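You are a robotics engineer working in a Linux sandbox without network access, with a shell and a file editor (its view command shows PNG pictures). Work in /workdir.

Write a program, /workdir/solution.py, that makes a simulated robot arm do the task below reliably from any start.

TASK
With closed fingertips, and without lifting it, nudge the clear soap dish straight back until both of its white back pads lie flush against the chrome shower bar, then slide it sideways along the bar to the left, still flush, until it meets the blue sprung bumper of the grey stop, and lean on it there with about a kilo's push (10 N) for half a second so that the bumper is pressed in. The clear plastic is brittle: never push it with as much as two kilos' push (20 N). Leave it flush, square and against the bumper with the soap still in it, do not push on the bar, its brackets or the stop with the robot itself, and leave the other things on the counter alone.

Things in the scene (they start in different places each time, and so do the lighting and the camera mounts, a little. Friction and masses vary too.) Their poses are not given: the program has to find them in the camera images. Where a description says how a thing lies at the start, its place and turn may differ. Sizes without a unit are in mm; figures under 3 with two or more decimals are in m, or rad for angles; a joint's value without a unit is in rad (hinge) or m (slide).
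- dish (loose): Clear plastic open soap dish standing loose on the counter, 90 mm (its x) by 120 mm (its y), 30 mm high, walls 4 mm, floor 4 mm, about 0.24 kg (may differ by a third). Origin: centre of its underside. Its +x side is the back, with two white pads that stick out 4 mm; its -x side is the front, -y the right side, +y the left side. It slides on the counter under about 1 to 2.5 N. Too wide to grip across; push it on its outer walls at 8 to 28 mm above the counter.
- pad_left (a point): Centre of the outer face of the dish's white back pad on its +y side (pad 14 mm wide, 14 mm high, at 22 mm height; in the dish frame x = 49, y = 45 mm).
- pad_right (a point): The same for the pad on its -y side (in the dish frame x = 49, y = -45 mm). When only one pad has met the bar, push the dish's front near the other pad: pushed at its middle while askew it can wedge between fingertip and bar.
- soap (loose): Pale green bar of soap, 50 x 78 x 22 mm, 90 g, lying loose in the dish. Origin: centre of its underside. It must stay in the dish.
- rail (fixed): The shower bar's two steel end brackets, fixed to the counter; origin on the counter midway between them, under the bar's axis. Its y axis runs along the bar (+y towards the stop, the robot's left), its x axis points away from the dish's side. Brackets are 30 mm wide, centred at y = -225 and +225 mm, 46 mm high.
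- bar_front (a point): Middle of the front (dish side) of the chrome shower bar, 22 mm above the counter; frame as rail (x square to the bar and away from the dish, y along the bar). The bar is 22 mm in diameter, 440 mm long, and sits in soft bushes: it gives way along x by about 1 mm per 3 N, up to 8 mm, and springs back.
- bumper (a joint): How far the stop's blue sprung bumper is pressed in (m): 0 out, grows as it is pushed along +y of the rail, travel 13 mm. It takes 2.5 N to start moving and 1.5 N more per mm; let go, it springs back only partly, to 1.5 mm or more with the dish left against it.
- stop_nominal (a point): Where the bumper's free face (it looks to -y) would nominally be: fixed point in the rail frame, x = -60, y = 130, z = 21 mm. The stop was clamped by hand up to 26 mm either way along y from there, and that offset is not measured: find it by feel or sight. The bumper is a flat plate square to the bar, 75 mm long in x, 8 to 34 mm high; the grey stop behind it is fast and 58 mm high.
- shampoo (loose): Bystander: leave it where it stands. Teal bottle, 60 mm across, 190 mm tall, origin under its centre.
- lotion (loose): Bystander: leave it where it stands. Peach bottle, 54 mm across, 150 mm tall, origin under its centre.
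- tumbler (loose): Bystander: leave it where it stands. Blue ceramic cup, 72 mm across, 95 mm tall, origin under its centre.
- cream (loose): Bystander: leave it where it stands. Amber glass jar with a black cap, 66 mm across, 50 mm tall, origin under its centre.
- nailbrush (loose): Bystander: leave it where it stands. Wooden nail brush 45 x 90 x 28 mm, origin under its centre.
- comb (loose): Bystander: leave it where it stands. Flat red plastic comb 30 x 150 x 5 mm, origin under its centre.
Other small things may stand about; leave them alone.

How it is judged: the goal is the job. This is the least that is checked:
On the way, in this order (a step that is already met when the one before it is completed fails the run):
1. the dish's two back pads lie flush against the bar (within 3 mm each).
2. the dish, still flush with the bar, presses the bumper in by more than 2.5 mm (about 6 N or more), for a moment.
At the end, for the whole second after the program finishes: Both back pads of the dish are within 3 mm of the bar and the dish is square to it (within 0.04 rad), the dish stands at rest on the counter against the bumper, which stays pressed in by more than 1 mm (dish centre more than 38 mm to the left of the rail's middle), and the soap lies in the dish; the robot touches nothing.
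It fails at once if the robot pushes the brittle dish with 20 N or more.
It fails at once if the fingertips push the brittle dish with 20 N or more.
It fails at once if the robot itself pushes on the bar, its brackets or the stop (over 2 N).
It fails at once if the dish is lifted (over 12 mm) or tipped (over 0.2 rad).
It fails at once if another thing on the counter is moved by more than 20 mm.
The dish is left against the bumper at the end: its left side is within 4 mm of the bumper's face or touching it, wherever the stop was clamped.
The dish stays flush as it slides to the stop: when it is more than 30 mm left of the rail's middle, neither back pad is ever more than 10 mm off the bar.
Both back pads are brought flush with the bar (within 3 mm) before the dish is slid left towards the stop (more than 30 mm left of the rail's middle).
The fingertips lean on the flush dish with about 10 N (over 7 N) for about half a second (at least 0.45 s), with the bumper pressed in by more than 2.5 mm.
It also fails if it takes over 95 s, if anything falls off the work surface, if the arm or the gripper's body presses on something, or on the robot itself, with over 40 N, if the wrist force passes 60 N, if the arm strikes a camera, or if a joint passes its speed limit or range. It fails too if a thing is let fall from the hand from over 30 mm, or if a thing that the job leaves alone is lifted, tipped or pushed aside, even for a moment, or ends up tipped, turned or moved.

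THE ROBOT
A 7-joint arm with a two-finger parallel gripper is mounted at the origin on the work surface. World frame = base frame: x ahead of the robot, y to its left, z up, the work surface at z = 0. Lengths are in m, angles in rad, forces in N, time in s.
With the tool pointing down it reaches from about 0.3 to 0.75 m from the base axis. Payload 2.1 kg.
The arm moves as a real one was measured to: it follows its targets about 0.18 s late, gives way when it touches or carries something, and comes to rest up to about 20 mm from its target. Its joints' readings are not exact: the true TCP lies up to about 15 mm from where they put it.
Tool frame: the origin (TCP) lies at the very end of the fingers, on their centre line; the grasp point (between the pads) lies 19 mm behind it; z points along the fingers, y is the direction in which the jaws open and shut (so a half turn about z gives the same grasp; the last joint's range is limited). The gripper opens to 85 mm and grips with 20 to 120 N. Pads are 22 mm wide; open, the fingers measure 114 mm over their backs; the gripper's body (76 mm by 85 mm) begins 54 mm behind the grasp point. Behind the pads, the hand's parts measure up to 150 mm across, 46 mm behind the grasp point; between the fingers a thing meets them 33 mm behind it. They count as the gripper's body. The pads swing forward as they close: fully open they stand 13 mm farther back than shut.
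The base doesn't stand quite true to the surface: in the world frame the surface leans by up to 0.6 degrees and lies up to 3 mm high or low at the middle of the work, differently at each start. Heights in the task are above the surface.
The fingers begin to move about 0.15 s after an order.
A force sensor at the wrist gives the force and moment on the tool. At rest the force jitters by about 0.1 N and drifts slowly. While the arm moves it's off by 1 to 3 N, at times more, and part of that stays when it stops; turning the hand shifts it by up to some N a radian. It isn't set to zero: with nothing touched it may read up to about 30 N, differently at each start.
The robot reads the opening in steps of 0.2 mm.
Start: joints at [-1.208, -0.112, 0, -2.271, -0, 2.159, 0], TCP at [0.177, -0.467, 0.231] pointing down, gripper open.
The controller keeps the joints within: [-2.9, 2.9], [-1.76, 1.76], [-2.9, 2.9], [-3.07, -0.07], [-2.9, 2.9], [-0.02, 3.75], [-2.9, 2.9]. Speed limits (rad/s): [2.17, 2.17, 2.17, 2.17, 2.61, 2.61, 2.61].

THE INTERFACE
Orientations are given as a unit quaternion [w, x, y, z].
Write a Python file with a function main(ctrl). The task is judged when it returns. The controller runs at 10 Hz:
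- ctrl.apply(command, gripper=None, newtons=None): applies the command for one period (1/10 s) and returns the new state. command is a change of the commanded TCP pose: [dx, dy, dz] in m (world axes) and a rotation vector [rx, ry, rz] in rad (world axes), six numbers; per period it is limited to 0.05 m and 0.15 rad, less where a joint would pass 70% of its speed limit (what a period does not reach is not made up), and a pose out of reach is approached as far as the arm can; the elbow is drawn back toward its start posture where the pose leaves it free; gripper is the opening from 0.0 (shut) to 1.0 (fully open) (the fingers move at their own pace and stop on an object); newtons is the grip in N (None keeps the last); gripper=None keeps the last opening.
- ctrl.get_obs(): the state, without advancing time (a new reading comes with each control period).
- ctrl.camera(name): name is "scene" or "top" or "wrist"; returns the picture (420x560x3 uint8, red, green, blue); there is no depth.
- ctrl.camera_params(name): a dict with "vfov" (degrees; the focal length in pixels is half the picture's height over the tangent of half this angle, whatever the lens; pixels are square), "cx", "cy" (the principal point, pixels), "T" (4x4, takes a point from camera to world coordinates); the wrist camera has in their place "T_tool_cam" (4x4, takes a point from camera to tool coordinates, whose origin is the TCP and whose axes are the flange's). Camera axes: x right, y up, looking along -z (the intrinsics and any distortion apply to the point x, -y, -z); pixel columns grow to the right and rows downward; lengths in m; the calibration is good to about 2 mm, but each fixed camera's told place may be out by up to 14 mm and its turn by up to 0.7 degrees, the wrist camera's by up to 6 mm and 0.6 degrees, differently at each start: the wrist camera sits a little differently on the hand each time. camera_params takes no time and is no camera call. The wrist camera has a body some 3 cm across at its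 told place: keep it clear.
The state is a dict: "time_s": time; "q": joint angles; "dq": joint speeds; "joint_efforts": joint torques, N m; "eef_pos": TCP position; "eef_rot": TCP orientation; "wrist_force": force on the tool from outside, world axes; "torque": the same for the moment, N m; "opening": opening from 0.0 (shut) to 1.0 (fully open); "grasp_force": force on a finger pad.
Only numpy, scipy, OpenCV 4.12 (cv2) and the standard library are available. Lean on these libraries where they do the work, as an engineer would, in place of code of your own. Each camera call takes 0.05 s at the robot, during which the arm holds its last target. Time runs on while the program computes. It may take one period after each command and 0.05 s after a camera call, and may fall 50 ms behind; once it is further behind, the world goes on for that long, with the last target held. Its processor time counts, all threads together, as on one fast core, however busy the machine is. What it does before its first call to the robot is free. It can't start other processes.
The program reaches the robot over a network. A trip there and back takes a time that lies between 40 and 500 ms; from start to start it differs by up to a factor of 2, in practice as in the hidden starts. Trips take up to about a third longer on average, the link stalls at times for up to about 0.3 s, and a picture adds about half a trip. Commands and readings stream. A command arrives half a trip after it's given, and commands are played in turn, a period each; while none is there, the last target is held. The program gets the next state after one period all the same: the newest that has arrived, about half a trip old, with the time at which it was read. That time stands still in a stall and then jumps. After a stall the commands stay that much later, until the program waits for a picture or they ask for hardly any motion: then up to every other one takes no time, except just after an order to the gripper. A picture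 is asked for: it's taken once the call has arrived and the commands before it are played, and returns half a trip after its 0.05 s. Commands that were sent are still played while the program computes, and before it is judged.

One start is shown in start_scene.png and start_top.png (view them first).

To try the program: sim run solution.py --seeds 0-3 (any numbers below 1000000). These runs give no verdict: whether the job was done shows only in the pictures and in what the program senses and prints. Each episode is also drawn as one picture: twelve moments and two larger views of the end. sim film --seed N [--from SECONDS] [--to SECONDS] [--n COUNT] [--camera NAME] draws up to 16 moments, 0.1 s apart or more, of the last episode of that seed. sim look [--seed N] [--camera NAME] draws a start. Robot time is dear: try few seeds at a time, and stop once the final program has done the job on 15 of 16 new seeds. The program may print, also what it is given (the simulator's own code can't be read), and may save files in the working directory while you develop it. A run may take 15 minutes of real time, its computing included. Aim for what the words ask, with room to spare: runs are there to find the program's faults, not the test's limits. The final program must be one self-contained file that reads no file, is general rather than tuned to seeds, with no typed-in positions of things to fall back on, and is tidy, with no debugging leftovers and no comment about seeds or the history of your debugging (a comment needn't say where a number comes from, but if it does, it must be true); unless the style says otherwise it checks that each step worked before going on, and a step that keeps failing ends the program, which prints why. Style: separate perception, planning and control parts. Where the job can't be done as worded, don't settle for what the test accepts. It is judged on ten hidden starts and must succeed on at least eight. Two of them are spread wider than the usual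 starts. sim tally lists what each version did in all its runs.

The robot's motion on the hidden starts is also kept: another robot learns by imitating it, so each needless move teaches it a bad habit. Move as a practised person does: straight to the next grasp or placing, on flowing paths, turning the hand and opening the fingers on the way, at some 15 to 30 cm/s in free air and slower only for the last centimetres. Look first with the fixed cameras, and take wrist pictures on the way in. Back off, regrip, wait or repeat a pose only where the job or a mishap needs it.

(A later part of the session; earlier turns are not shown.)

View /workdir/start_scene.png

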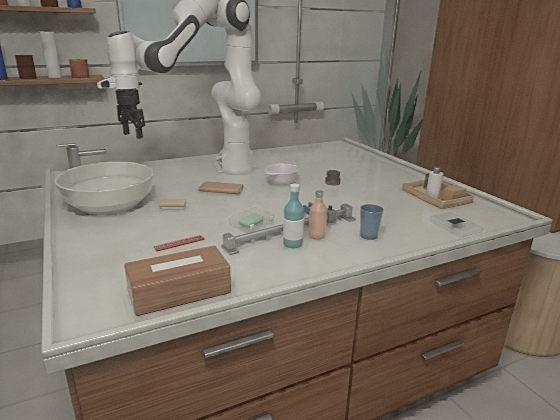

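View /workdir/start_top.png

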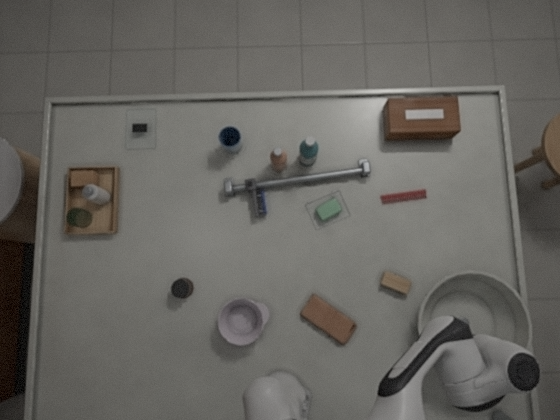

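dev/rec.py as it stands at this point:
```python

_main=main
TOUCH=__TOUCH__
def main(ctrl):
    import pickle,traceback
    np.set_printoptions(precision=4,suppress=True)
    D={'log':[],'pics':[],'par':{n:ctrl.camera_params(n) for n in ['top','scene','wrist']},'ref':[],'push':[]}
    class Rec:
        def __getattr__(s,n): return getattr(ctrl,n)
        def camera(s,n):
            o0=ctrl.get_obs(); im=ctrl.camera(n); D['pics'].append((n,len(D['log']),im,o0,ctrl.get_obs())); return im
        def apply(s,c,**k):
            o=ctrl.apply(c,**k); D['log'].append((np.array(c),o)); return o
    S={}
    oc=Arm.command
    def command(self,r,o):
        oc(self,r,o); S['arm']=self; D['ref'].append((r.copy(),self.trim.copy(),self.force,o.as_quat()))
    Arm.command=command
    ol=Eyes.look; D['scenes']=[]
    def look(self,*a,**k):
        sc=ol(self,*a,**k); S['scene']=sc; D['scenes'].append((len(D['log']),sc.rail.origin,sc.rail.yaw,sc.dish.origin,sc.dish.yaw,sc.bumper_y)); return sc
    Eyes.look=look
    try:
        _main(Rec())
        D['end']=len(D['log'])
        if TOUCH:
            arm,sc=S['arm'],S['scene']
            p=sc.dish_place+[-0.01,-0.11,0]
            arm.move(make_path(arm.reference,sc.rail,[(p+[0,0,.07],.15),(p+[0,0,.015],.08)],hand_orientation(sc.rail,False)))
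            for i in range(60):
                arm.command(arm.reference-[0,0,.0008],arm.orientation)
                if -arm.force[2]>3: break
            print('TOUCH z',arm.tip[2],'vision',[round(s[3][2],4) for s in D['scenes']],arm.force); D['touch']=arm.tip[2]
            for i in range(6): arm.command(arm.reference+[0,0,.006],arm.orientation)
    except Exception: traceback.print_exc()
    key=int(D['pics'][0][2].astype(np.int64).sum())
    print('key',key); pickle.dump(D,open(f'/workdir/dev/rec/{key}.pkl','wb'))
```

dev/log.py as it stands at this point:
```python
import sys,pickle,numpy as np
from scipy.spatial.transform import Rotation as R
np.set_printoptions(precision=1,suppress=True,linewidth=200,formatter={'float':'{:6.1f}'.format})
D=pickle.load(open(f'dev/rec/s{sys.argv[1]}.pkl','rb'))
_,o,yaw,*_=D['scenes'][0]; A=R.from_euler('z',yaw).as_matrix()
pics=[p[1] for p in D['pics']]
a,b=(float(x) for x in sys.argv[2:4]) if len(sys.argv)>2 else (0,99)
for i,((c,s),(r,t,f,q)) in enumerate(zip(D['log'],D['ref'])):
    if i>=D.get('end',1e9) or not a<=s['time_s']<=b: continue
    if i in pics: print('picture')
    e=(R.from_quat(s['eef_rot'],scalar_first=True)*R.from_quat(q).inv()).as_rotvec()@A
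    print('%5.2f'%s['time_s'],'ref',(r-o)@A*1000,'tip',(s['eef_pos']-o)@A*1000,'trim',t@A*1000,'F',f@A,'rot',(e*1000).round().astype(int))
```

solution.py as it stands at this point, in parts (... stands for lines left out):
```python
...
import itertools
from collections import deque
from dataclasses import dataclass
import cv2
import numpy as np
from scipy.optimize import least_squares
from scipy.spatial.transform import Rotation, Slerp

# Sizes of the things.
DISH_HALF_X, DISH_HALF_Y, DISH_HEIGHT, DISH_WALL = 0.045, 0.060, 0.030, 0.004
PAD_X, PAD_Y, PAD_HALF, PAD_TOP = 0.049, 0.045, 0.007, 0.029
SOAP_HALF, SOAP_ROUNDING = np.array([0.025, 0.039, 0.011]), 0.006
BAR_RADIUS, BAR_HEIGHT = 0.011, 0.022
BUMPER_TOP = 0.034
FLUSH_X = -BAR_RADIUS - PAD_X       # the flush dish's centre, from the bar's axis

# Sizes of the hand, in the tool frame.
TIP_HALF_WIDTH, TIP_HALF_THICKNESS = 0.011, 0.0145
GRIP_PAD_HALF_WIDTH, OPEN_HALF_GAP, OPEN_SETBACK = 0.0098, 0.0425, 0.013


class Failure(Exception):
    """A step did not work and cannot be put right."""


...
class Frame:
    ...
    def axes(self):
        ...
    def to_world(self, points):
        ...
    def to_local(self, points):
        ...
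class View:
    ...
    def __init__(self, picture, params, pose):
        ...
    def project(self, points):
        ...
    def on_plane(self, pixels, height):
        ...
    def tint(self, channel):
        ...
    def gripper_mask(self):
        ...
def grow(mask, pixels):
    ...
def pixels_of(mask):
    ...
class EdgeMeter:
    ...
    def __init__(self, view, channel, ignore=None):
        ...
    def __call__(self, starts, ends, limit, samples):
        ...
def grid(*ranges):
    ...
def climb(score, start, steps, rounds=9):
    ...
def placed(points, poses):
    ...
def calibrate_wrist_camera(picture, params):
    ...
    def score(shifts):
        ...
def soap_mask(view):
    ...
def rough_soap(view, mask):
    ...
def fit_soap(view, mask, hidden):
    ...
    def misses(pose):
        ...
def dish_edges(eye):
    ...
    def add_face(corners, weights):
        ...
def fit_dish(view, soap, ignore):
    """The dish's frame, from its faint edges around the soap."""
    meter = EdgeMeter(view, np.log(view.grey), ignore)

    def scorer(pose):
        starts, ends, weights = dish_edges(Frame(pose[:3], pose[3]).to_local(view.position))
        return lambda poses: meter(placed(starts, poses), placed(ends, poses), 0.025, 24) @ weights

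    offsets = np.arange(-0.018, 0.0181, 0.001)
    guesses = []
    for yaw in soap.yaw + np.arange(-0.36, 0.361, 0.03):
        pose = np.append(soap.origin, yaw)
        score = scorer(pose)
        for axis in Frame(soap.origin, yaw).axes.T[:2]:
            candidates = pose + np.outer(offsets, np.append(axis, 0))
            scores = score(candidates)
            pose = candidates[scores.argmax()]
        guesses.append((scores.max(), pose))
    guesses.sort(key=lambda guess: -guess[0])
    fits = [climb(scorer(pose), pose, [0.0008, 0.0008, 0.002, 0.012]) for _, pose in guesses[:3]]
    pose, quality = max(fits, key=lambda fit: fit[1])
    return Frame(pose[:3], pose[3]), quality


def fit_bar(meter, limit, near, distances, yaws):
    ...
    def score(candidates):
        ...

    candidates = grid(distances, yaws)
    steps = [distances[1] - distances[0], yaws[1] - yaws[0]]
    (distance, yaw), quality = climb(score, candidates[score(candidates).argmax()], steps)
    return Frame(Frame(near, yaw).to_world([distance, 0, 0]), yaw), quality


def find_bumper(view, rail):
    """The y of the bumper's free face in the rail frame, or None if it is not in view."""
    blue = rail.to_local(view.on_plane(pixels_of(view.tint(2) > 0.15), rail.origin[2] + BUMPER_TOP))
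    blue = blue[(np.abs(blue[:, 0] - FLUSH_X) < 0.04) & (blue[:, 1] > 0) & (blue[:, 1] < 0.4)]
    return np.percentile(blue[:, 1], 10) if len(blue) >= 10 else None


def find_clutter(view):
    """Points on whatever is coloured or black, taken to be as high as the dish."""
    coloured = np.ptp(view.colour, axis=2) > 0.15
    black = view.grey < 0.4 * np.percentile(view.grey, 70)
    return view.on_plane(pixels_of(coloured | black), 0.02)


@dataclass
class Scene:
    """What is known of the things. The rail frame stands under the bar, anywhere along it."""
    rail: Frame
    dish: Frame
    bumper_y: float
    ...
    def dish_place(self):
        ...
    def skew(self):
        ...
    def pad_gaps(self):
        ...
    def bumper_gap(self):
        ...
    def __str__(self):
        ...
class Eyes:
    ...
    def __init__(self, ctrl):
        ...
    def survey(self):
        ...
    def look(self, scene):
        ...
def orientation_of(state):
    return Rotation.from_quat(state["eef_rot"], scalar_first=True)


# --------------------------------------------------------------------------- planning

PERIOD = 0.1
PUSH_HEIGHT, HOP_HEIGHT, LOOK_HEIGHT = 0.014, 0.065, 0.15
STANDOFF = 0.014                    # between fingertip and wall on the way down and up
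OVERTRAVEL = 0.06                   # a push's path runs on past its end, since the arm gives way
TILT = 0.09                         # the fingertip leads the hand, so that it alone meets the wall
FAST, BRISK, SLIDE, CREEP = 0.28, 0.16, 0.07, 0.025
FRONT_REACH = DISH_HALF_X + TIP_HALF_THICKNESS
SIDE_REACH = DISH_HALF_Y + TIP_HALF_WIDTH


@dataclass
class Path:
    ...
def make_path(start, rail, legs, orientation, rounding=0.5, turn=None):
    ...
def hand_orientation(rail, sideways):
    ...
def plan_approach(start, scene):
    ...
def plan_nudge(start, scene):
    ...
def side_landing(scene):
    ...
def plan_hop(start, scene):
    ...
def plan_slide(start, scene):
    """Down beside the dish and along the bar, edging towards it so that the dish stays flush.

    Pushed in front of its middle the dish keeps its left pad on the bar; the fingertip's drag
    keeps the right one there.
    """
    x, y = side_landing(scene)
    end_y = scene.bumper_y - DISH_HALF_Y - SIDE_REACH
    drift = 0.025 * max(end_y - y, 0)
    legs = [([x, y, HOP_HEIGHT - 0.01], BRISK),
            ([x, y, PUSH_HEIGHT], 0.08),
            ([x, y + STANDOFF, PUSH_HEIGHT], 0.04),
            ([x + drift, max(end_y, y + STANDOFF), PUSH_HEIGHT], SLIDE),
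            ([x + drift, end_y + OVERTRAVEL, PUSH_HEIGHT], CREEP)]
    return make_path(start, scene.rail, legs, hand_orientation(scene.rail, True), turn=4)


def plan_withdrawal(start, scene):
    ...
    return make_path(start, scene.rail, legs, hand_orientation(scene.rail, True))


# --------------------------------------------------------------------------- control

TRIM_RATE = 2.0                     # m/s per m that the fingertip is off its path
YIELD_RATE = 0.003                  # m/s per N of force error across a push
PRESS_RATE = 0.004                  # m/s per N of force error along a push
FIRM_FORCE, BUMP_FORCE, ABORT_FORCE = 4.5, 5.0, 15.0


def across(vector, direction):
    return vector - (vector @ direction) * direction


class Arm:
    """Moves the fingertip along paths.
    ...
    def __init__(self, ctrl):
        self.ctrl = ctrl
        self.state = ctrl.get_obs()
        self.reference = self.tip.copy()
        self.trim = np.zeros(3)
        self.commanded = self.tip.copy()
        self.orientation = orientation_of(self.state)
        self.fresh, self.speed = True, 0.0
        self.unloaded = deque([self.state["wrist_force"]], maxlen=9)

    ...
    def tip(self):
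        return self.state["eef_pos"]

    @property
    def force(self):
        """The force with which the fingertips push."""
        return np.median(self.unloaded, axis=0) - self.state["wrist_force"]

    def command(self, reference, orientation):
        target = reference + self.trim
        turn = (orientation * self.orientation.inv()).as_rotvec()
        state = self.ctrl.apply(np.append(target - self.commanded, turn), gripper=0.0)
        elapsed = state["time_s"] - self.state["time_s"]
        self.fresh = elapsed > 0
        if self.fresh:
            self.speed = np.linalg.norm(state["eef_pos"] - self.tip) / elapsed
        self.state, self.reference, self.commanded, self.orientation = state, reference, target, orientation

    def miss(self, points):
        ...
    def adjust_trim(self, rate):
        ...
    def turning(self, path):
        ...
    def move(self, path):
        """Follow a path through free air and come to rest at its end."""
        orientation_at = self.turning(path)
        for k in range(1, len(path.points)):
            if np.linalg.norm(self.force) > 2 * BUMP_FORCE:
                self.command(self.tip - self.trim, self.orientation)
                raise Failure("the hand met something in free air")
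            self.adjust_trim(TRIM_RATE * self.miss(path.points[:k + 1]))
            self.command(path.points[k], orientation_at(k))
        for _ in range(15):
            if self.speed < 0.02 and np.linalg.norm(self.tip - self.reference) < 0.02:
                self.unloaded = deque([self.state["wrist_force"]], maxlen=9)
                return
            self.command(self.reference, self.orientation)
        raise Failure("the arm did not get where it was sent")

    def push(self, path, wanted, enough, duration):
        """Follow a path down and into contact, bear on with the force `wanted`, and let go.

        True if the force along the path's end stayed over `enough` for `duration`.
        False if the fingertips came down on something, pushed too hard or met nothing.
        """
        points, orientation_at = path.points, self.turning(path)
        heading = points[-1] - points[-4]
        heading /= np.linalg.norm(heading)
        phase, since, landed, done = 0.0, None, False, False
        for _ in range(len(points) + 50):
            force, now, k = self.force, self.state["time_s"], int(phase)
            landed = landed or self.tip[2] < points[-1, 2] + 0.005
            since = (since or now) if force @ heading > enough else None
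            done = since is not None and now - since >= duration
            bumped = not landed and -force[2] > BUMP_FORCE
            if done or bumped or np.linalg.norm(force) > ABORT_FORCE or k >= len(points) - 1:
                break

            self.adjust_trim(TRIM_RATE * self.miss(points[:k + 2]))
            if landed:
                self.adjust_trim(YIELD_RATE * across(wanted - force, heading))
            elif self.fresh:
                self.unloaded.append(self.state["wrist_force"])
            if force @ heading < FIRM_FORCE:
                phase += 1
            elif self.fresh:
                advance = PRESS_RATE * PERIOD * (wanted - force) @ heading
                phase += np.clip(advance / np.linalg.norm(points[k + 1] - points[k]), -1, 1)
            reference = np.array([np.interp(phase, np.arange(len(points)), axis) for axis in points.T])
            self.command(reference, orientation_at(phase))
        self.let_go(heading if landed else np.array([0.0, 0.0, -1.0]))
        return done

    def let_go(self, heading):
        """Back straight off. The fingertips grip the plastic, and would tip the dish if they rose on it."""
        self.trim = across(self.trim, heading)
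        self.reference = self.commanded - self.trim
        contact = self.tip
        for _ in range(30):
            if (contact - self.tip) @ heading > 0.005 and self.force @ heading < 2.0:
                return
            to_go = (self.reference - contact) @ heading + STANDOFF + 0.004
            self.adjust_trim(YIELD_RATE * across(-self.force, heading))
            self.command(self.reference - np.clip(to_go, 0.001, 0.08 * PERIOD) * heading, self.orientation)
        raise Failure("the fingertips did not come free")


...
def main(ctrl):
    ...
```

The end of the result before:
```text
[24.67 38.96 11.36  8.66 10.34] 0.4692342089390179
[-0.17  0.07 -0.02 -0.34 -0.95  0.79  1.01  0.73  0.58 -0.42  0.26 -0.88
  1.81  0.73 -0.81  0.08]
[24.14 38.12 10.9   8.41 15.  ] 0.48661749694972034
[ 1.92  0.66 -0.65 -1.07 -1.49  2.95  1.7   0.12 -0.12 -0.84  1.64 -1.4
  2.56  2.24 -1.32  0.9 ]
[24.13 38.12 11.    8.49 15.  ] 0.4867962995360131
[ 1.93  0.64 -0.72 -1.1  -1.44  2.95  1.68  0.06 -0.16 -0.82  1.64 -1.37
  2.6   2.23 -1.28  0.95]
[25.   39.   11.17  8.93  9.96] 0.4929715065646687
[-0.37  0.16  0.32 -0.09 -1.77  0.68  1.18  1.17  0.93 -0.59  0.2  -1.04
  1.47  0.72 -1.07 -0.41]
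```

```bash
cd /workdir; cat > dev/fr.py <<'E'
import sys,pickle,glob,numpy as np
from scipy.spatial.transform import Rotation as R
from scipy.optimize import least_squares
np.set_printoptions(precision=3,suppress=True,linewidth=200)
DH=[(0,.333,0),(0,0,-1),(0,.316,1),(.0825,0,1),(-.0825,.384,-1),(0,0,1),(.088,0,1)]
def jac(q,tip):
    T=np.eye(4); c=[]
    for (a,d,s),t in zip(DH,q):
        A=np.eye(4); A[:3,:3]=R.from_euler('XZ',[s*np.pi/2,t]).as_matrix(); A[:3,3]=[a,0,0]+A[:3,2]*d; T=T@A
        c.append(np.r_[np.cross(T[:3,2],tip-T[:3,3]),T[:3,2]])
    return np.array(c).T,T
runs=[]
for f in ['dev/s1_0.pkl','dev/s1_1.pkl']+sorted(glob.glob('dev/rec/s*.pkl')):
    D=pickle.load(open(f,'rb'))
    if 'ref' in D:
        O=[l[1] for l in D['log']]; P=np.array([r[0]+r[1] for r in D['ref']]); Q=R.from_quat([r[3] for r in D['ref']])
        P=D['pics'][0][4]['eef_pos']+np.cumsum([l[0][:3] for l in D['log']],0)
        F=np.array([r[2] for r in D['ref']]); ok=np.array([o['eef_pos'][2]>0.035 for o in O])
    else:
        O=[l[2] for l in D['log']]; P=np.array([l[0] for l in D['log']]); Q=R.from_quat([l[1] for l in D['log']]); ok=np.ones(len(O),bool)
    t=np.array([o['time_s'] for o in O]); q=np.array([o['q'] for o in O]); p=np.array([o['eef_pos'] for o in O]); r=R.from_quat([o['eef_rot'] for o in O],scalar_first=True)
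    J=np.array([jac(a,b)[0] for a,b in zip(q,p)]); T=jac(q[5],p[5])[1]
    bad=np.abs(np.diff(t,prepend=t[0]-.1)-.1)>.025; ok&=np.convolve(bad,np.ones(5))[:len(t)]==0
    vel=np.gradient(P,axis=0)*10; ok&=np.convolve(np.linalg.norm(vel,axis=1)>.2,np.ones(3))[:len(t)]==0
    E=[np.c_[np.roll(P,k,0)-p,(Q[np.roll(np.arange(len(t)),k)]*r.inv()).as_rotvec()] for k in range(6)]; ok[:6]=0
    runs.append(dict(q=q,J=J,E=np.array(E),ok=ok,dq=np.array([o['dq'] for o in O]),f=f,eff=np.array([o['joint_efforts'] for o in O])))
print('tool',np.linalg.inv(T)@np.r_[p[5],1])
def dahl(q,w):
    z=np.zeros(7); Z=[z]
    for d in np.diff(q,axis=0):
        s=np.sign(d); z=s+(z-s)*np.exp(-abs(d)/w); Z.append(z)
    return np.array(Z)
W=np.array([1,1,1,.15,.15,.05])*1000
def res(x,full=False):
    c,w,b=x[:7],np.exp(x[7:14]),x[14:21]; out=[]
    for i,r in enumerate(runs):
        d=x[21+i]; k=int(d); E=r['E'][k]*(1-d+k)+r['E'][k+1]*(d-k)
        out.append(((E-np.einsum('nij,nj->ni',r['J'],c*dahl(r['q'],w)+b*r['dq']))*W)[r['ok']])
    return out if full else np.r_[np.concatenate(out).ravel(),(x[7:14]-np.log(.005))*1]
x0=np.r_[[.005]*7,[np.log(.005)]*7,[.05]*7,[2.3]*len(runs)]
x1=x0.copy(); x1[:7]=0
print('none',np.concatenate(res(x1,1)).std(0))
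s=least_squares(res,x0,x_scale='jac',loss='soft_l1',max_nfev=40); x=s.x
print('c',x[:7]*1000,'\nw',np.exp(x[7:14])*1000,'\nb',x[14:21],'\nd',x[21:])
for r,o in zip(runs,res(x,1)): print(r['f'],len(o),np.sqrt((o**2).mean(0)))
if len(sys.argv)>1:
  r=runs[int(sys.argv[1])]
  for i in range(len(r['q'])): print(i,r['q'][i],(np.linalg.pinv(r['J'][i])@r['E'][2][i]*1000).round())
E
python3 dev/fr.py
```

```text
tool [ 0.   -0.    0.28  1.  ]
none [4.746 2.967 3.299 1.249 1.363 0.743]
c [  4.053 -34.546   1.594   4.626  11.966  12.432  19.76 ] 
w [   0.07  1733.649    0.249    0.197    0.209    0.413    0.288] 
b [ 0.001  0.066  0.001  0.058 -0.034  0.082  0.003] 
d [2.98  2.631 2.559 2.753]
dev/s1_0.pkl 134 [2.842 1.257 3.181 0.502 1.125 0.233]
dev/s1_1.pkl 137 [2.305 1.593 4.115 0.994 1.184 0.264]
dev/rec/s0.pkl 43 [2.741 1.282 3.392 1.298 1.414 0.387]
dev/rec/s1.pkl 46 [2.401 2.075 3.722 1.127 2.328 0.49 ]
```

```bash
cd /workdir; python3 - <<'E'
exec(open('dev/fr.py').read().split('def dahl')[0])
r=runs[1]
for i in range(30,len(r['q']),3): print(i,(r['dq'][i]*1000).round().astype(int),(np.linalg.pinv(r['J'][i])@r['E'][2][i]*1000).round().astype(int),(r['E'][2][i][:3]*1000).round(1),r['q'][i][[1,2,3]],r['eff'][i].round(1))
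E
```

```text
tool [ 0.   -0.    0.28  1.  ]
30 [ 133   36 -112   18   -7    3   54] [ -6  22   7  23 -12   6  27] [ 9.1 -2.4  1.2] [-0.239  0.4   -2.534] [  0.  -18.5  -3.7  23.1  -0.4   3.1   0.5]
33 [ 125   12 -130    0  -38    2   27] [ -6  20   8  22 -14   6  27] [ 8.6 -2.3  1.2] [-0.233  0.36  -2.533] [  0.4 -19.   -3.   23.2  -0.4   3.1   0.5]
36 [ 0  1  0  0 -2  0 -1] [ -5  19   8  21 -15   6  28] [ 8.6 -2.5  1.4] [-0.228  0.306 -2.532] [  0.4 -19.6  -2.7  23.2  -0.4   3.1   0.5]
39 [ 92  70 -85  -1 -48  81  41] [ -5  22   8  17 -15  12  28] [ 7.6 -2.2 -1.5] [-0.223  0.291 -2.532] [  0.3 -18.8  -2.6  21.7  -0.4   3.1   0.5]
42 [ 75 277 -73 -87 -91 350  66] [ -4  30   8  -5 -17  38  29] [  2.7  -1.  -11.6] [-0.168  0.268 -2.541] [  0.3 -20.4  -2.1  19.9  -0.4   3.    0.5]
45 [ 77 228 -81 -31 -64 219  44] [ -1  16   5  -3 -19  29  32] [ 2.9 -0.9 -5.6] [-0.082  0.245 -2.564] [  0.4 -24.4  -1.2  20.   -0.5   3.1   0.5]
48 [ 79   1 -77   0  -6   8   7] [  0  -2   4  -4 -18  17  31] [ 2.9 -1.3  1. ] [-0.054  0.221 -2.566] [  0.4 -24.5  -1.   19.4  -0.5   3.    0.5]
51 [ 69   0 -70  -1  -6   0   5] [  0  -2   3  -4 -18  16  31] [ 2.6 -1.6  0.8] [-0.054  0.2   -2.566] [  0.3 -24.6  -1.1  19.4  -0.5   3.1   0.5]
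54 [ 45   1 -47   0 -12   7   8] [  0  -1   3  -4 -18  18  31] [ 2.5 -1.4  0.2] [-0.054  0.178 -2.566] [  0.4 -24.1  -1.   18.9  -0.5   3.1   0.5]
57 [ 50 162 -57 -76 -58 255  39] [  0  24   3  -7 -21  39  32] [  1.1  -0.7 -10.1] [-0.037  0.162 -2.576] [  0.3 -22.9  -1.   17.7  -0.5   3.    0.5]
60 [ 46 276 -65 -27 -63 278  37] [  3  24  -1  -2 -24  35  34] [ 2.1 -0.5 -8.4] [ 0.041  0.144 -2.596] [  0.4 -26.2  -0.5  17.4  -0.6   3.1   0.5]
63 [ 48  37 -46   0  -1  29   1] [  6   0  -3  -3 -22  18  34] [ 3.1 -0.8  0.5] [ 0.092  0.127 -2.597] [  0.4 -27.6  -0.2  17.   -0.6   3.1   0.5]
66 [ 41   0 -39   1   0   0   1] [  5  -1  -3  -3 -19  17  32] [ 3.  -0.9  0.9] [ 0.093  0.114 -2.597] [  0.3 -27.3  -0.4  16.8  -0.5   3.1   0.5]
69 [ 11   1 -12   1   0  -1   0] [  5  -1  -3  -3 -16  16  30] [ 3.1 -0.7  0.9] [ 0.093  0.101 -2.597] [  0.3 -27.3  -0.4  16.8  -0.4   3.1   0.5]
72 [ 23   0 -36   0  -1   1   0] [  4  -1  -3  -2 -15  16  27] [ 3.2 -1.   0.9] [ 0.093  0.092 -2.597] [  0.2 -27.3  -0.5  16.9  -0.3   3.    0.4]
75 [  0   0 -45   1   0   2   0] [  2   2  -3   3 -13  14  14] [ 4.2 -2.7  1. ] [ 0.093  0.081 -2.597] [  0.2 -27.4  -0.5  17.4  -0.4   3.    0.1]
78 [ -1   0 -60   0   0   5   0] [ -3   9  -4  12 -11   9  -9] [ 6.  -5.2  0.9] [ 0.093  0.064 -2.597] [ -0.1 -27.3  -0.5  18.1  -0.5   3.1  -0.5]
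81 [  0   1 -65  21   0  -1 -65] [ -6  16  -4  20  -7   6 -23] [ 6.8 -7.2 -0.2] [ 0.093  0.045 -2.594] [ -0.7 -26.9  -0.5  18.2  -0.4   2.9  -0.5]
84 [  0  18 -41  23   0   0 -46] [ -8  20  -5  23  -4   3 -28] [ 6.3 -8.4 -1. ] [ 0.095  0.031 -2.587] [ -1.  -27.   -0.5  18.2  -0.3   2.9  -0.5]
87 [  0  12 -18  14   0   0 -21] [ -7  18  -4  21  -2   2 -27] [ 5.9 -7.2 -0.7] [ 0.101  0.021 -2.582] [ -1.1 -27.3  -0.5  18.2  -0.2   2.8  -0.5]
90 [ 0  0 -2  0 -1  0 -1] [ -6  16  -3  20  -1   1 -25] [ 5.7 -6.3 -0.5] [ 0.102  0.018 -2.58 ] [ -1.  -27.4  -0.5  18.2  -0.2   2.8  -0.5]
93 [ 0  1 -3  0  0  1 -2] [ -6  16  -2  20  -1   1 -25] [ 5.8 -6.1 -0.5] [ 0.102  0.018 -2.58 ] [ -0.8 -27.4  -0.6  18.2  -0.2   2.8  -0.5]
96 [  1   1 -15   8   0  -1 -21] [ -6  16  -2  20  -1   1 -25] [ 5.8 -5.9 -0.5] [ 0.102  0.017 -2.579] [ -1.1 -27.5  -0.8  18.4  -0.1   2.7  -0.5]
99 [-105    1  -77   86    0  -26 -190] [-13  14  -6  30   5 -23 -38] [  3.5 -10.9   1.7] [ 0.102  0.001 -2.567] [ -2.1 -27.8  -1.4  18.9   0.2   1.9  -0.6]
102 [-121    4  -67  130    0 -119 -182] [-11  16  -3  35  11 -31 -39] [ 3.8 -9.   2. ] [ 0.103 -0.024 -2.529] [ -0.7 -28.1  -0.2  18.9   0.3   2.   -0.5]
105 [ -6  13   1  21   0 -11  -9] [ -6  15   1  27  12 -25 -29] [ 3.2 -3.5  0.2] [ 0.106 -0.033 -2.505] [ -0.7 -28.5  -0.2  19.1   0.4   2.   -0.5]
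108 [0 2 0 0 0 0 0] [ -6  13   1  26  11 -25 -29] [ 3.3 -3.5  1. ] [ 0.108 -0.033 -2.504] [ -0.9 -28.8  -0.1  19.4   0.3   2.   -0.5]
111 [ 0  0  0  0 -1 -1  1] [ -6  13   1  26  11 -25 -29] [ 3.3 -3.5  1. ] [ 0.108 -0.033 -2.504] [ -1.  -28.7   0.   19.4   0.3   2.   -0.5]
114 [ 1 15  0 26  0 -8  0] [ -5  15   2  29  11 -26 -28] [ 4.2 -3.1  0.8] [ 0.11  -0.033 -2.502] [ -0.8 -28.7   0.5  19.6   0.3   2.   -0.5]
117 [  0  69  27 106   0 -34   0] [ -2  21   4  36  11 -28 -19] [ 7.  -1.6  0.2] [ 0.122 -0.03  -2.482] [ -0.4 -29.2   0.8  19.7   0.3   2.   -0.3]
120 [  0 115  38 170  -1 -55   0] [  1  26   5  43   9 -30  -3] [ 9.5 -0.7 -0.2] [ 0.149 -0.02  -2.441] [  0.  -30.3   0.7  19.9   0.4   2.    0. ]
123 [ 22 127  20 185  -1 -62   0] [  5  26   4  44   6 -31  14] [10.4  0.8 -0. ] [ 0.187 -0.01  -2.386] [  0.3 -31.9   0.8  20.    0.5   2.    0.4]
126 [ 23  94  10 135   0 -44  25] [  7  22   2  39   5 -30  23] [9.  1.3 0.6] [ 0.22  -0.006 -2.336] [  0.1 -33.3   0.7  20.2   0.5   2.    0.5]
129 [  7  38   2  52   0 -18   8] [  6  15   1  31   4 -28  23] [6.7 1.5 1.3] [ 0.24  -0.004 -2.308] [  0.1 -34.1   0.8  20.2   0.5   2.    0.5]
132 [0 0 0 0 0 1 0] [  6  12   1  27   5 -27  22] [5.7 1.8 1.6] [ 0.245 -0.004 -2.302] [  0.2 -34.2   0.8  20.4   0.5   2.    0.5]
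135 [ 0  0  0  0  0 -1  0] [  6  11   1  27   4 -27  22] [5.7 1.8 1.6] [ 0.245 -0.004 -2.302] [  0.2 -34.1   0.8  20.4   0.5   2.    0.5]
138 [ 0  0 -1  0  0  0 -1] [  6  11   1  27   5 -27  22] [5.7 1.9 1.6] [ 0.245 -0.004 -2.302] [  0.2 -34.1   0.7  20.4   0.5   1.9   0.5]
141 [10  0 -1 -1  0  0 11] [  6  10   1  25   4 -26  23] [5.4 2.4 1.7] [ 0.245 -0.004 -2.302] [  0.3 -34.2   0.9  20.3   0.5   2.    0.5]
144 [26  0  8  0  1 -3 34] [  7   5   2  19   4 -24  24] [4.1 3.7 2. ] [ 0.245 -0.003 -2.302] [  0.4 -34.4   1.   19.8   0.4   2.    0.5]
147 [44  0 16 -1  0 -3 62] [  8  -4   1   7   2 -20  26] [1.3 5.3 2.8] [ 0.245  0.001 -2.302] [  0.4 -34.8   1.   19.    0.3   2.    0.5]
150 [54 -1 19 -6  0  0 78] [ 11 -17   2 -11   0 -15  31] [-2.3  8.6  3.9] [ 0.245  0.006 -2.302] [  0.5 -35.2   1.2  18.2   0.3   1.9   0.5]
153 [ 80  -2  28 -30   1   0 109] [ 14 -33   2 -25  -3 -10  35] [-4.7 10.3  7.2] [ 0.244  0.013 -2.308] [  0.3 -36.4   1.1  18.3   0.1   2.2   0.5]
156 [ 87 -59  31 -66   0  -1 120] [ 14 -40   1 -31  -5  -6  36] [-5.5  9.6  8.8] [ 0.234  0.022 -2.323] [  0.3 -36.    1.1  18.2   0.    2.3   0.5]
159 [ 91 -57  31 -63   0   0 124] [ 14 -38   2 -31  -7  -3  38] [-5.4  9.5  8.1] [ 0.217  0.032 -2.343] [  0.3 -35.3   1.1  18.2  -0.1   2.4   0.5]
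162 [ 89 -45  27 -50  -1   0 116] [ 14 -37   2 -29  -9  -1  38] [-5.   8.4  7.9] [ 0.201  0.04  -2.36 ] [  0.2 -34.8   1.   18.1  -0.2   2.4   0.5]
165 [ 79 -34  17 -37   1   0  97] [ 12 -35   1 -27 -10   0  36] [-4.7  6.7  7.7] [ 0.189  0.047 -2.373] [  0.2 -34.3   1.   18.1  -0.2   2.5   0.5]
168 [ 64 -23   8 -24  -1  -1  71] [ 11 -34   0 -26 -10   0  35] [-4.5  5.7  7.6] [ 0.181  0.051 -2.382] [  0.2 -34.    1.   18.1  -0.2   2.5   0.5]
171 [ 41 -12   0 -13   0   0  41] [  9 -32   0 -24 -10   0  32] [-4.2  4.3  7.4] [ 0.175  0.052 -2.388] [  0.1 -33.8   0.9  18.1  -0.2   2.5   0.5]
174 [19 -6  0 -5 -1 -1 17] [  8 -31  -1 -23  -9   0  30] [-4.2  3.1  7.3] [ 0.173  0.052 -2.391] [  0.1 -33.8   0.5  18.1  -0.1   2.5   0.5]
177 [ 5 -1 -1 -2  0 -1  2] [  7 -31  -2 -22  -9   0  28] [-4.2  2.   7.2] [ 0.172  0.052 -2.392] [  0.2 -33.8   0.2  18.1  -0.1   2.5   0.5]
180 [ 4 -1 -1  0  0  0  1] [  6 -31  -2 -22  -9   0  28] [-4.3  1.4  7.2] [ 0.172  0.052 -2.392] [  0.2 -33.8  -0.2  18.1   0.    2.5   0.5]
```

```bash
cd /workdir; cat > dev/fr2.py <<'E'
exec(open('dev/fr.py').read().split('def dahl')[0])
def dahl(q,w):
    z=np.zeros(7); Z=[z]
    for d in np.diff(q,axis=0):
        s=np.sign(d); z=s+(z-s)*np.exp(-abs(d)/w); Z.append(z)
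    return np.array(Z)
W=np.array([1,1,1,.15,.15,.05])*1000
Kq=np.array([40,30,50,25,35,25,10.])
for r in runs:
    r['z']=dahl(r['q'],3e-4); r['mv']=r['ok']&(np.abs(r['dq'][:,[1,3]])>.008).all(1)&(np.abs(r['dq']).max(1)<.35)
def res(x,full=False):
    c,b,o,kx=x[:7],x[7:14],x[14:21],x[21:23]; out=[]
    for i,r in enumerate(runs):
        d=x[23+i]; k=int(d); E=r['E'][k]*(1-d+k)+r['E'][k+1]*(d-k); J=r['J']
        K=np.diag(Kq)+np.einsum('nji,j,njk->nik',J,np.repeat(kx,3),J)
        e=J@np.linalg.solve(K,(c*r['z']+b*r['dq']+o)[...,None])
        out.append(((E-e[...,0])*W)[r['mv']])
    return out if full else np.r_[np.concatenate(out).ravel(),o*3,b*.5]
x0=np.r_[[.5]*7,[0]*7,[0]*7,400,15,[2.7]*len(runs)]
x1=x0.copy(); x1[:7]=0
print('none',np.concatenate(res(x1,1)).std(0))
s=least_squares(res,x0,x_scale='jac',loss='soft_l1',max_nfev=60); x=s.x
print('c',x[:7],'\nb',x[7:14],'\no',x[14:21],'\nk',x[21:])
for r,o in zip(runs,res(x,1)): print(r['f'],len(o),np.sqrt((o**2).mean(0)))
E
python3 dev/fr2.py
```

```text
tool [ 0.   -0.    0.28  1.  ]
none [5.494 3.088 3.361 1.297 1.253 0.694]
c [0.184 0.723 0.148 0.728 0.772 0.567 0.35 ] 
b [ 4.465  2.838  8.747  3.508 -0.727  1.59   0.298] 
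o [-0.218 -0.477  0.452  0.277  0.09   0.049  0.027] 
k [122.789   5.393   2.161   2.082   2.019   2.208]
dev/s1_0.pkl 26 [0.913 1.005 0.962 0.536 0.564 0.2  ]
dev/s1_1.pkl 58 [0.76  1.689 0.707 0.706 0.502 0.276]
dev/rec/s0.pkl 21 [0.988 1.61  1.626 0.507 0.391 0.376]
dev/rec/s1.pkl 19 [0.852 1.834 1.897 0.45  0.426 0.39 ]
```

```bash
cd /workdir; sed -e 's/np.repeat(kx,3)/np.repeat(kx*0,3)/' dev/fr2.py > dev/fr3.py; echo "print('slack mrad',x[:7]/Kq*1000)" >> dev/fr3.py; python3 dev/fr3.py
```

```text
tool [ 0.   -0.    0.28  1.  ]
none [5.494 3.088 3.361 1.297 1.253 0.694]
Traceback (most recent call last):
  File "/workdir/dev/fr3.py", line 22, in <module>
    s=least_squares(res,x0,x_scale='jac',loss='soft_l1',max_nfev=60); x=s.x
  File "/workdir/dev/fr3.py", line 14, in res
    d=x[23+i]; k=int(d); E=r['E'][k]*(1-d+k)+r['E'][k+1]*(d-k); J=r['J']
                           ~~~~~~^^^
IndexError: index 6 is out of bounds for axis 0 with size 6
```

```bash
cd /workdir; sed -i -e 's/d=x\[23+i\];/d=2.1;/' -e "s/x_scale='jac',//" dev/fr3.py; python3 dev/fr3.py
```

```text
tool [ 0.   -0.    0.28  1.  ]
none [6.243 4.558 5.028 1.4   1.256 0.71 ]
c [0.094 0.411 0.045 0.271 0.524 0.138 0.17 ] 
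b [ 2.563  2.796  4.269  2.419 -0.423  4.402  0.71 ] 
o [-0.613 -0.104  0.834  0.219 -0.018 -0.276  0.033] 
k [382.468  18.465   0.411  27.115 -13.553  48.765]
dev/s1_0.pkl 26 [1.018 1.307 1.987 0.764 0.649 0.122]
dev/s1_1.pkl 58 [2.792 1.945 2.206 1.042 0.562 0.288]
dev/rec/s0.pkl 21 [1.636 0.874 2.254 0.844 0.874 0.402]
dev/rec/s1.pkl 19 [1.989 1.141 1.8   0.825 1.221 0.465]
slack mrad [ 2.344 13.694  0.899 10.845 14.976  5.512 17.037]
```

```bash
cd /workdir; python3 - <<'E'
s=open('solution.py').read()
s=s.replace("np.array([0.025, 0.039, 0.011]), 0.006","np.array([0.025, 0.039, 0.011]), 0.009")
s=s.replace("0.0098, 0.0425, 0.013","0.0098, 0.0425, 0.0155")
s=s.replace("BUMPER_TOP = 0.034","BUMPER_BOTTOM, BUMPER_TOP = 0.008, 0.034")
s=s.replace("PUSH_HEIGHT, HOP_HEIGHT, LOOK_HEIGHT = 0.014, 0.065, 0.15","PUSH_HEIGHT, HOP_HEIGHT, LOOK_HEIGHT = 0.016, 0.065, 0.15")
a=s.index("def find_bumper"); b=s.index("def find_clutter")
s=s[:a]+'''def find_bumper(view, rail):
    """The y of the bumper's free face in the rail frame, or None if it is not in view.

    Depending on the viewpoint, the blue patch ends at the face's lower or upper edge.
    """
    pixels, readings = pixels_of(view.tint(2) > 0.15), []
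    for height in (BUMPER_BOTTOM, BUMPER_TOP):
        blue = rail.to_local(view.on_plane(pixels, rail.origin[2] + height))
        blue = blue[(np.abs(blue[:, 0] - FLUSH_X) < 0.035) & (blue[:, 1] > 0) & (blue[:, 1] < 0.4)]
        if len(blue) >= 10:
            readings.append(np.percentile(blue[:, 1], 5))
    return max(readings, default=None)


'''+s[b:]
s=s.replace("[0.0008, 0.0008, 0.002, 0.012]","[0.0008, 0.0008, 0, 0.012]")
s=s.replace("PRESS_RATE = 0.004 ","PRESS_RATE = 0.006 ").replace("0.28, 0.16, 0.07, 0.025","0.28, 0.16, 0.07, 0.03").replace("drift = 0.025 *","drift = 0.05 *")
s=s.replace('''def across(vector''','''# The arm's links (offset along x, offset along z, twist in quarter turns), friction and stiffness.
LINKS = [(0, 0.333, 0), (0, 0, -1), (0, 0.316, 1), (0.0825, 0, 1), (-0.0825, 0.384, -1), (0, 0, 1), (0.088, 0, 1)]
JOINT_FRICTION = np.array([0.2, 0.72, 0.15, 0.73, 0.77, 0.57, 0.35])
JOINT_STIFFNESS = np.diag([40.0, 30.0, 50.0, 25.0, 35.0, 25.0, 10.0])
TOOL_STIFFNESS = np.diag([120.0] * 3 + [5.4] * 3)


def jacobian(joints, tip):
    place, axes, columns = np.zeros(3), np.eye(3), []
    for (along_x, along_z, twist), angle in zip(LINKS, joints):
        place = place + along_x * axes[:, 0]
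        axes = axes @ Rotation.from_euler("XZ", [twist * np.pi / 2, angle]).as_matrix()
        place = place + along_z * axes[:, 2]
        columns.append(np.append(np.cross(axes[:, 2], tip - place), axes[:, 2]))
    return np.column_stack(columns)


class FrictionLead:
    """By how much the command must lead the fingertip to overcome the friction in the joints."""

    def __init__(self):
        self.sliding = np.zeros(7)
        self.offset = np.zeros(3)

    def update(self, state, twist):
        jac = jacobian(state["q"], state["eef_pos"])
        step = np.linalg.pinv(jac) @ twist
        self.sliding += (np.sign(step) - self.sliding) * (1 - np.exp(-np.abs(step) / 0.003))
        stiffness = JOINT_STIFFNESS + jac.T @ TOOL_STIFFNESS @ jac
        self.offset = jac[:3] @ np.linalg.solve(stiffness, JOINT_FRICTION * self.sliding)


def across(vector''')
s=s.replace('''    def command(self, reference, orientation):
        target = reference + self.trim
        turn = (orientation * self.orientation.inv()).as_rotvec()
''','''    def command(self, reference, orientation, pressing=False):
        turn = (orientation * self.orientation.inv()).as_rotvec()
        if not pressing:
            self.lead.update(self.state, np.append(reference - self.reference, turn))
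        target = reference + self.lead.offset + self.trim
''')
s=s.replace("        self.trim = np.zeros(3)\n","        self.lead, self.trim = FrictionLead(), np.zeros(3)\n")
s=s.replace("self.command(self.tip - self.trim, self.orientation)","self.command(self.tip, self.orientation)")
s=s.replace('''            if force @ heading < FIRM_FORCE:
                phase''','''            pressing = force @ heading > FIRM_FORCE
            if not pressing:
                phase''').replace("self.command(reference, orientation_at(phase))","self.command(reference, orientation_at(phase), pressing)")
a=s.index("        self.trim = across(self.trim, heading)"); b=s.index('        raise Failure("the fingertips did not come free")')
s=s[:a]+'''        contact = self.tip
        for _ in range(30):
            loaded = self.force @ heading > 2.0
            if not loaded and (contact - self.tip) @ heading > 0.005:
                return
            to_go = (self.reference - contact) @ heading + STANDOFF
            self.adjust_trim(YIELD_RATE * across(-self.force, heading))
            self.command(self.reference - np.clip(to_go, 0.002, 0.08 * PERIOD) * heading, self.orientation, loaded)
'''+s[b:]
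open('solution.py','w').write(s)
s=open('dev/rec.py').read()
s=s.replace("def command(self,r,o):\n        oc(self,r,o)","def command(self,r,o,*a):\n        oc(self,r,o,*a)").replace("self.force,o.as_quat())","self.force,o.as_quat(),self.lead.offset)")
open('dev/rec.py','w').write(s)
s=open('dev/log.py').read()
s=s.replace("(r,t,f,q))","(r,t,f,q,l))").replace("'trim',t@A*1000,","'trim',t@A*1000,'lead',l@A*1000,").replace(",'rot',(e*1000).round().astype(int))",")").replace("{:6.1f}","{:5.1f}")
open('dev/log.py','w').write(s)
E
cat > dev/replay.py <<'E'
import sys,pickle,time,glob; sys.path.insert(0,'.')
import solution as S
from solution import *
np.set_printoptions(precision=4,suppress=True)
def line(im,v,a,b,c,k):
    cv2.line(im,*[tuple(int(x) for x in (((v.project(np.array(p))+.5)*k-.5)*16)) for p in (a,b)],c,1,cv2.LINE_AA,4)
rows=[]
for seed in sys.argv[1:]:
    D=pickle.load(open(f'dev/rec/s{seed}.pkl','rb'))
    class C:
        i=-1
        def camera_params(s,n): return D['par'][n]
        def camera(s,n): s.i+=1; assert D['pics'][s.i][0]==n; return D['pics'][s.i][2]
        def get_obs(s): return D['pics'][s.i][4]
    c=C(); e=Eyes(c); sc=e.survey(); print('seed',seed,'touch',D.get('touch')); row=[]
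    while c.i+1<len(D['pics']):
        t=time.time(); sc=e.look(sc); print('   ',sc,'z %.1f'%(sc.dish.origin[2]*1000),'t %.2f'%(time.time()-t))
        o=c.get_obs(); T=np.eye(4); T[:3,:3]=orientation_of(o).as_matrix(); T[:3,3]=o['eef_pos']; im=D['pics'][c.i][2]; v=View(im,e.params,T@e.mount)
        K=1.9; im=np.clip((im-np.median(im))*1.8+150,0,255).astype(np.uint8); im=cv2.resize(im,None,fx=K,fy=K,interpolation=cv2.INTER_CUBIC)
        d,r=sc.dish,sc.rail; A,B,W=dish_edges(d.to_local(v.position))
        for a,b in zip(A,B): line(im,v,d.to_world(a+.3*(b-a)),d.to_world(a+.5*(b-a)),(255,0,0),K)
        f=np.cross([0,1,0],r.to_local(v.position)-[0,0,.022]); f*=.011/np.linalg.norm(f)
        for sg in (1,-1):
            for y in np.arange(-.12,.12,.04): line(im,v,r.to_world(sg*f+[0,y,.022]),r.to_world(sg*f+[0,y+.015,.022]),(255,255,0),K)
        line(im,v,r.to_world([-.12,sc.bumper_y,.034]),r.to_world([-.08,sc.bumper_y,.034]),(0,255,0),K)
        row.append(im[:620,380:1020,::-1])
    rows.append(np.hstack((row+[row[0]*0]*3)[:3]))
cv2.imwrite('m.png',np.vstack(rows[:3]))
E
python3 dev/replay.py 0 1
```

View /workdir/m.png

```text
survey Frame(origin=array([ 0.5109, -0.1226,  0.    ]), yaw=np.float64(-0.05961590325147844)) Frame(origin=array([ 0.6143, -0.1425,  0.    ]), yaw=np.float64(-0.1895458221435542)) 0.5931967 0.21688241981368833
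seed 0 touch 0.01037794265841805
dish Frame(origin=array([ 0.5014, -0.134 ,  0.0081]), yaw=np.float64(-0.14627136837644023)) 5.071434151008725
look Frame(origin=array([ 0.5097, -0.1306,  0.0081]), yaw=np.float64(-0.039959783903784206)) Frame(origin=array([ 0.5933, -0.1508,  0.0081]), yaw=np.float64(-0.18012150573730434)) 0.27875084 0.22130996146248555 None
    pads 35.0 and 31.9 mm from the bar, skew 0.034 rad, 161.3 mm to the bumper z 8.1 t 0.26
look Frame(origin=array([ 0.5416, -0.1373,  0.0065]), yaw=np.float64(-0.06520368089236105)) Frame(origin=array([ 0.5927, -0.1511,  0.0065]), yaw=np.float64(-0.17521879577636695)) 0.09586203 0.22198960995555328 None
    pads 0.5 and 0.2 mm from the bar, skew 0.004 rad, 162.0 mm to the bumper z 6.5 t 0.17
look Frame(origin=array([0.5736, 0.0247, 0.0091]), yaw=np.float64(-0.0828294205673659)) Frame(origin=array([0.6261, 0.0089, 0.0091]), yaw=np.float64(-0.20571879577636698)) 0.14737427 0.05658921729683931 0.06572338639699485
    pads 2.9 and 1.4 mm from the bar, skew 0.017 rad, -3.4 mm to the bumper z 9.1 t 0.14
survey Frame(origin=array([0.4663, 0.0736, 0.    ]), yaw=np.float64(0.1834681505022051)) Frame(origin=array([0.5919, 0.0979, 0.    ]), yaw=np.float64(0.19143257141113362)) 0.77920425 0.17101625373368828
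seed 1 touch 0.008072876677963144
dish Frame(origin=array([0.4937, 0.0477, 0.0065]), yaw=np.float64(0.22591588497400034)) 5.203609255515039
look Frame(origin=array([0.4855, 0.0495, 0.0065]), yaw=np.float64(0.18211485958337495)) Frame(origin=array([0.5973, 0.0696, 0.0065]), yaw=np.float64(0.20796589660644602)) 0.21673588 0.17325489661154944 0.17576190558171387
    pads 46.8 and 45.1 mm from the bar, skew 0.018 rad, 113.3 mm to the bumper z 6.5 t 0.21
look Frame(origin=array([0.5294, 0.0569, 0.0042]), yaw=np.float64(0.14631640418393577)) Frame(origin=array([0.5963, 0.0677, 0.0042]), yaw=np.float64(0.2152842559814459)) 0.062373612 0.17534355081940128 None
    pads -0.9 and 1.4 mm from the bar, skew -0.025 rad, 115.3 mm to the bumper z 4.2 t 0.16
look Frame(origin=array([0.5058, 0.1717, 0.0049]), yaw=np.float64(0.09829348585140592)) Frame(origin=array([0.5777, 0.1818, 0.0049]), yaw=np.float64(0.19387593078613335)) 0.1289382 0.058457753498433976 0.06658462248829557
    pads 2.9 and 7.5 mm from the bar, skew -0.052 rad, -1.5 mm to the bumper z 4.9 t 0.13
```

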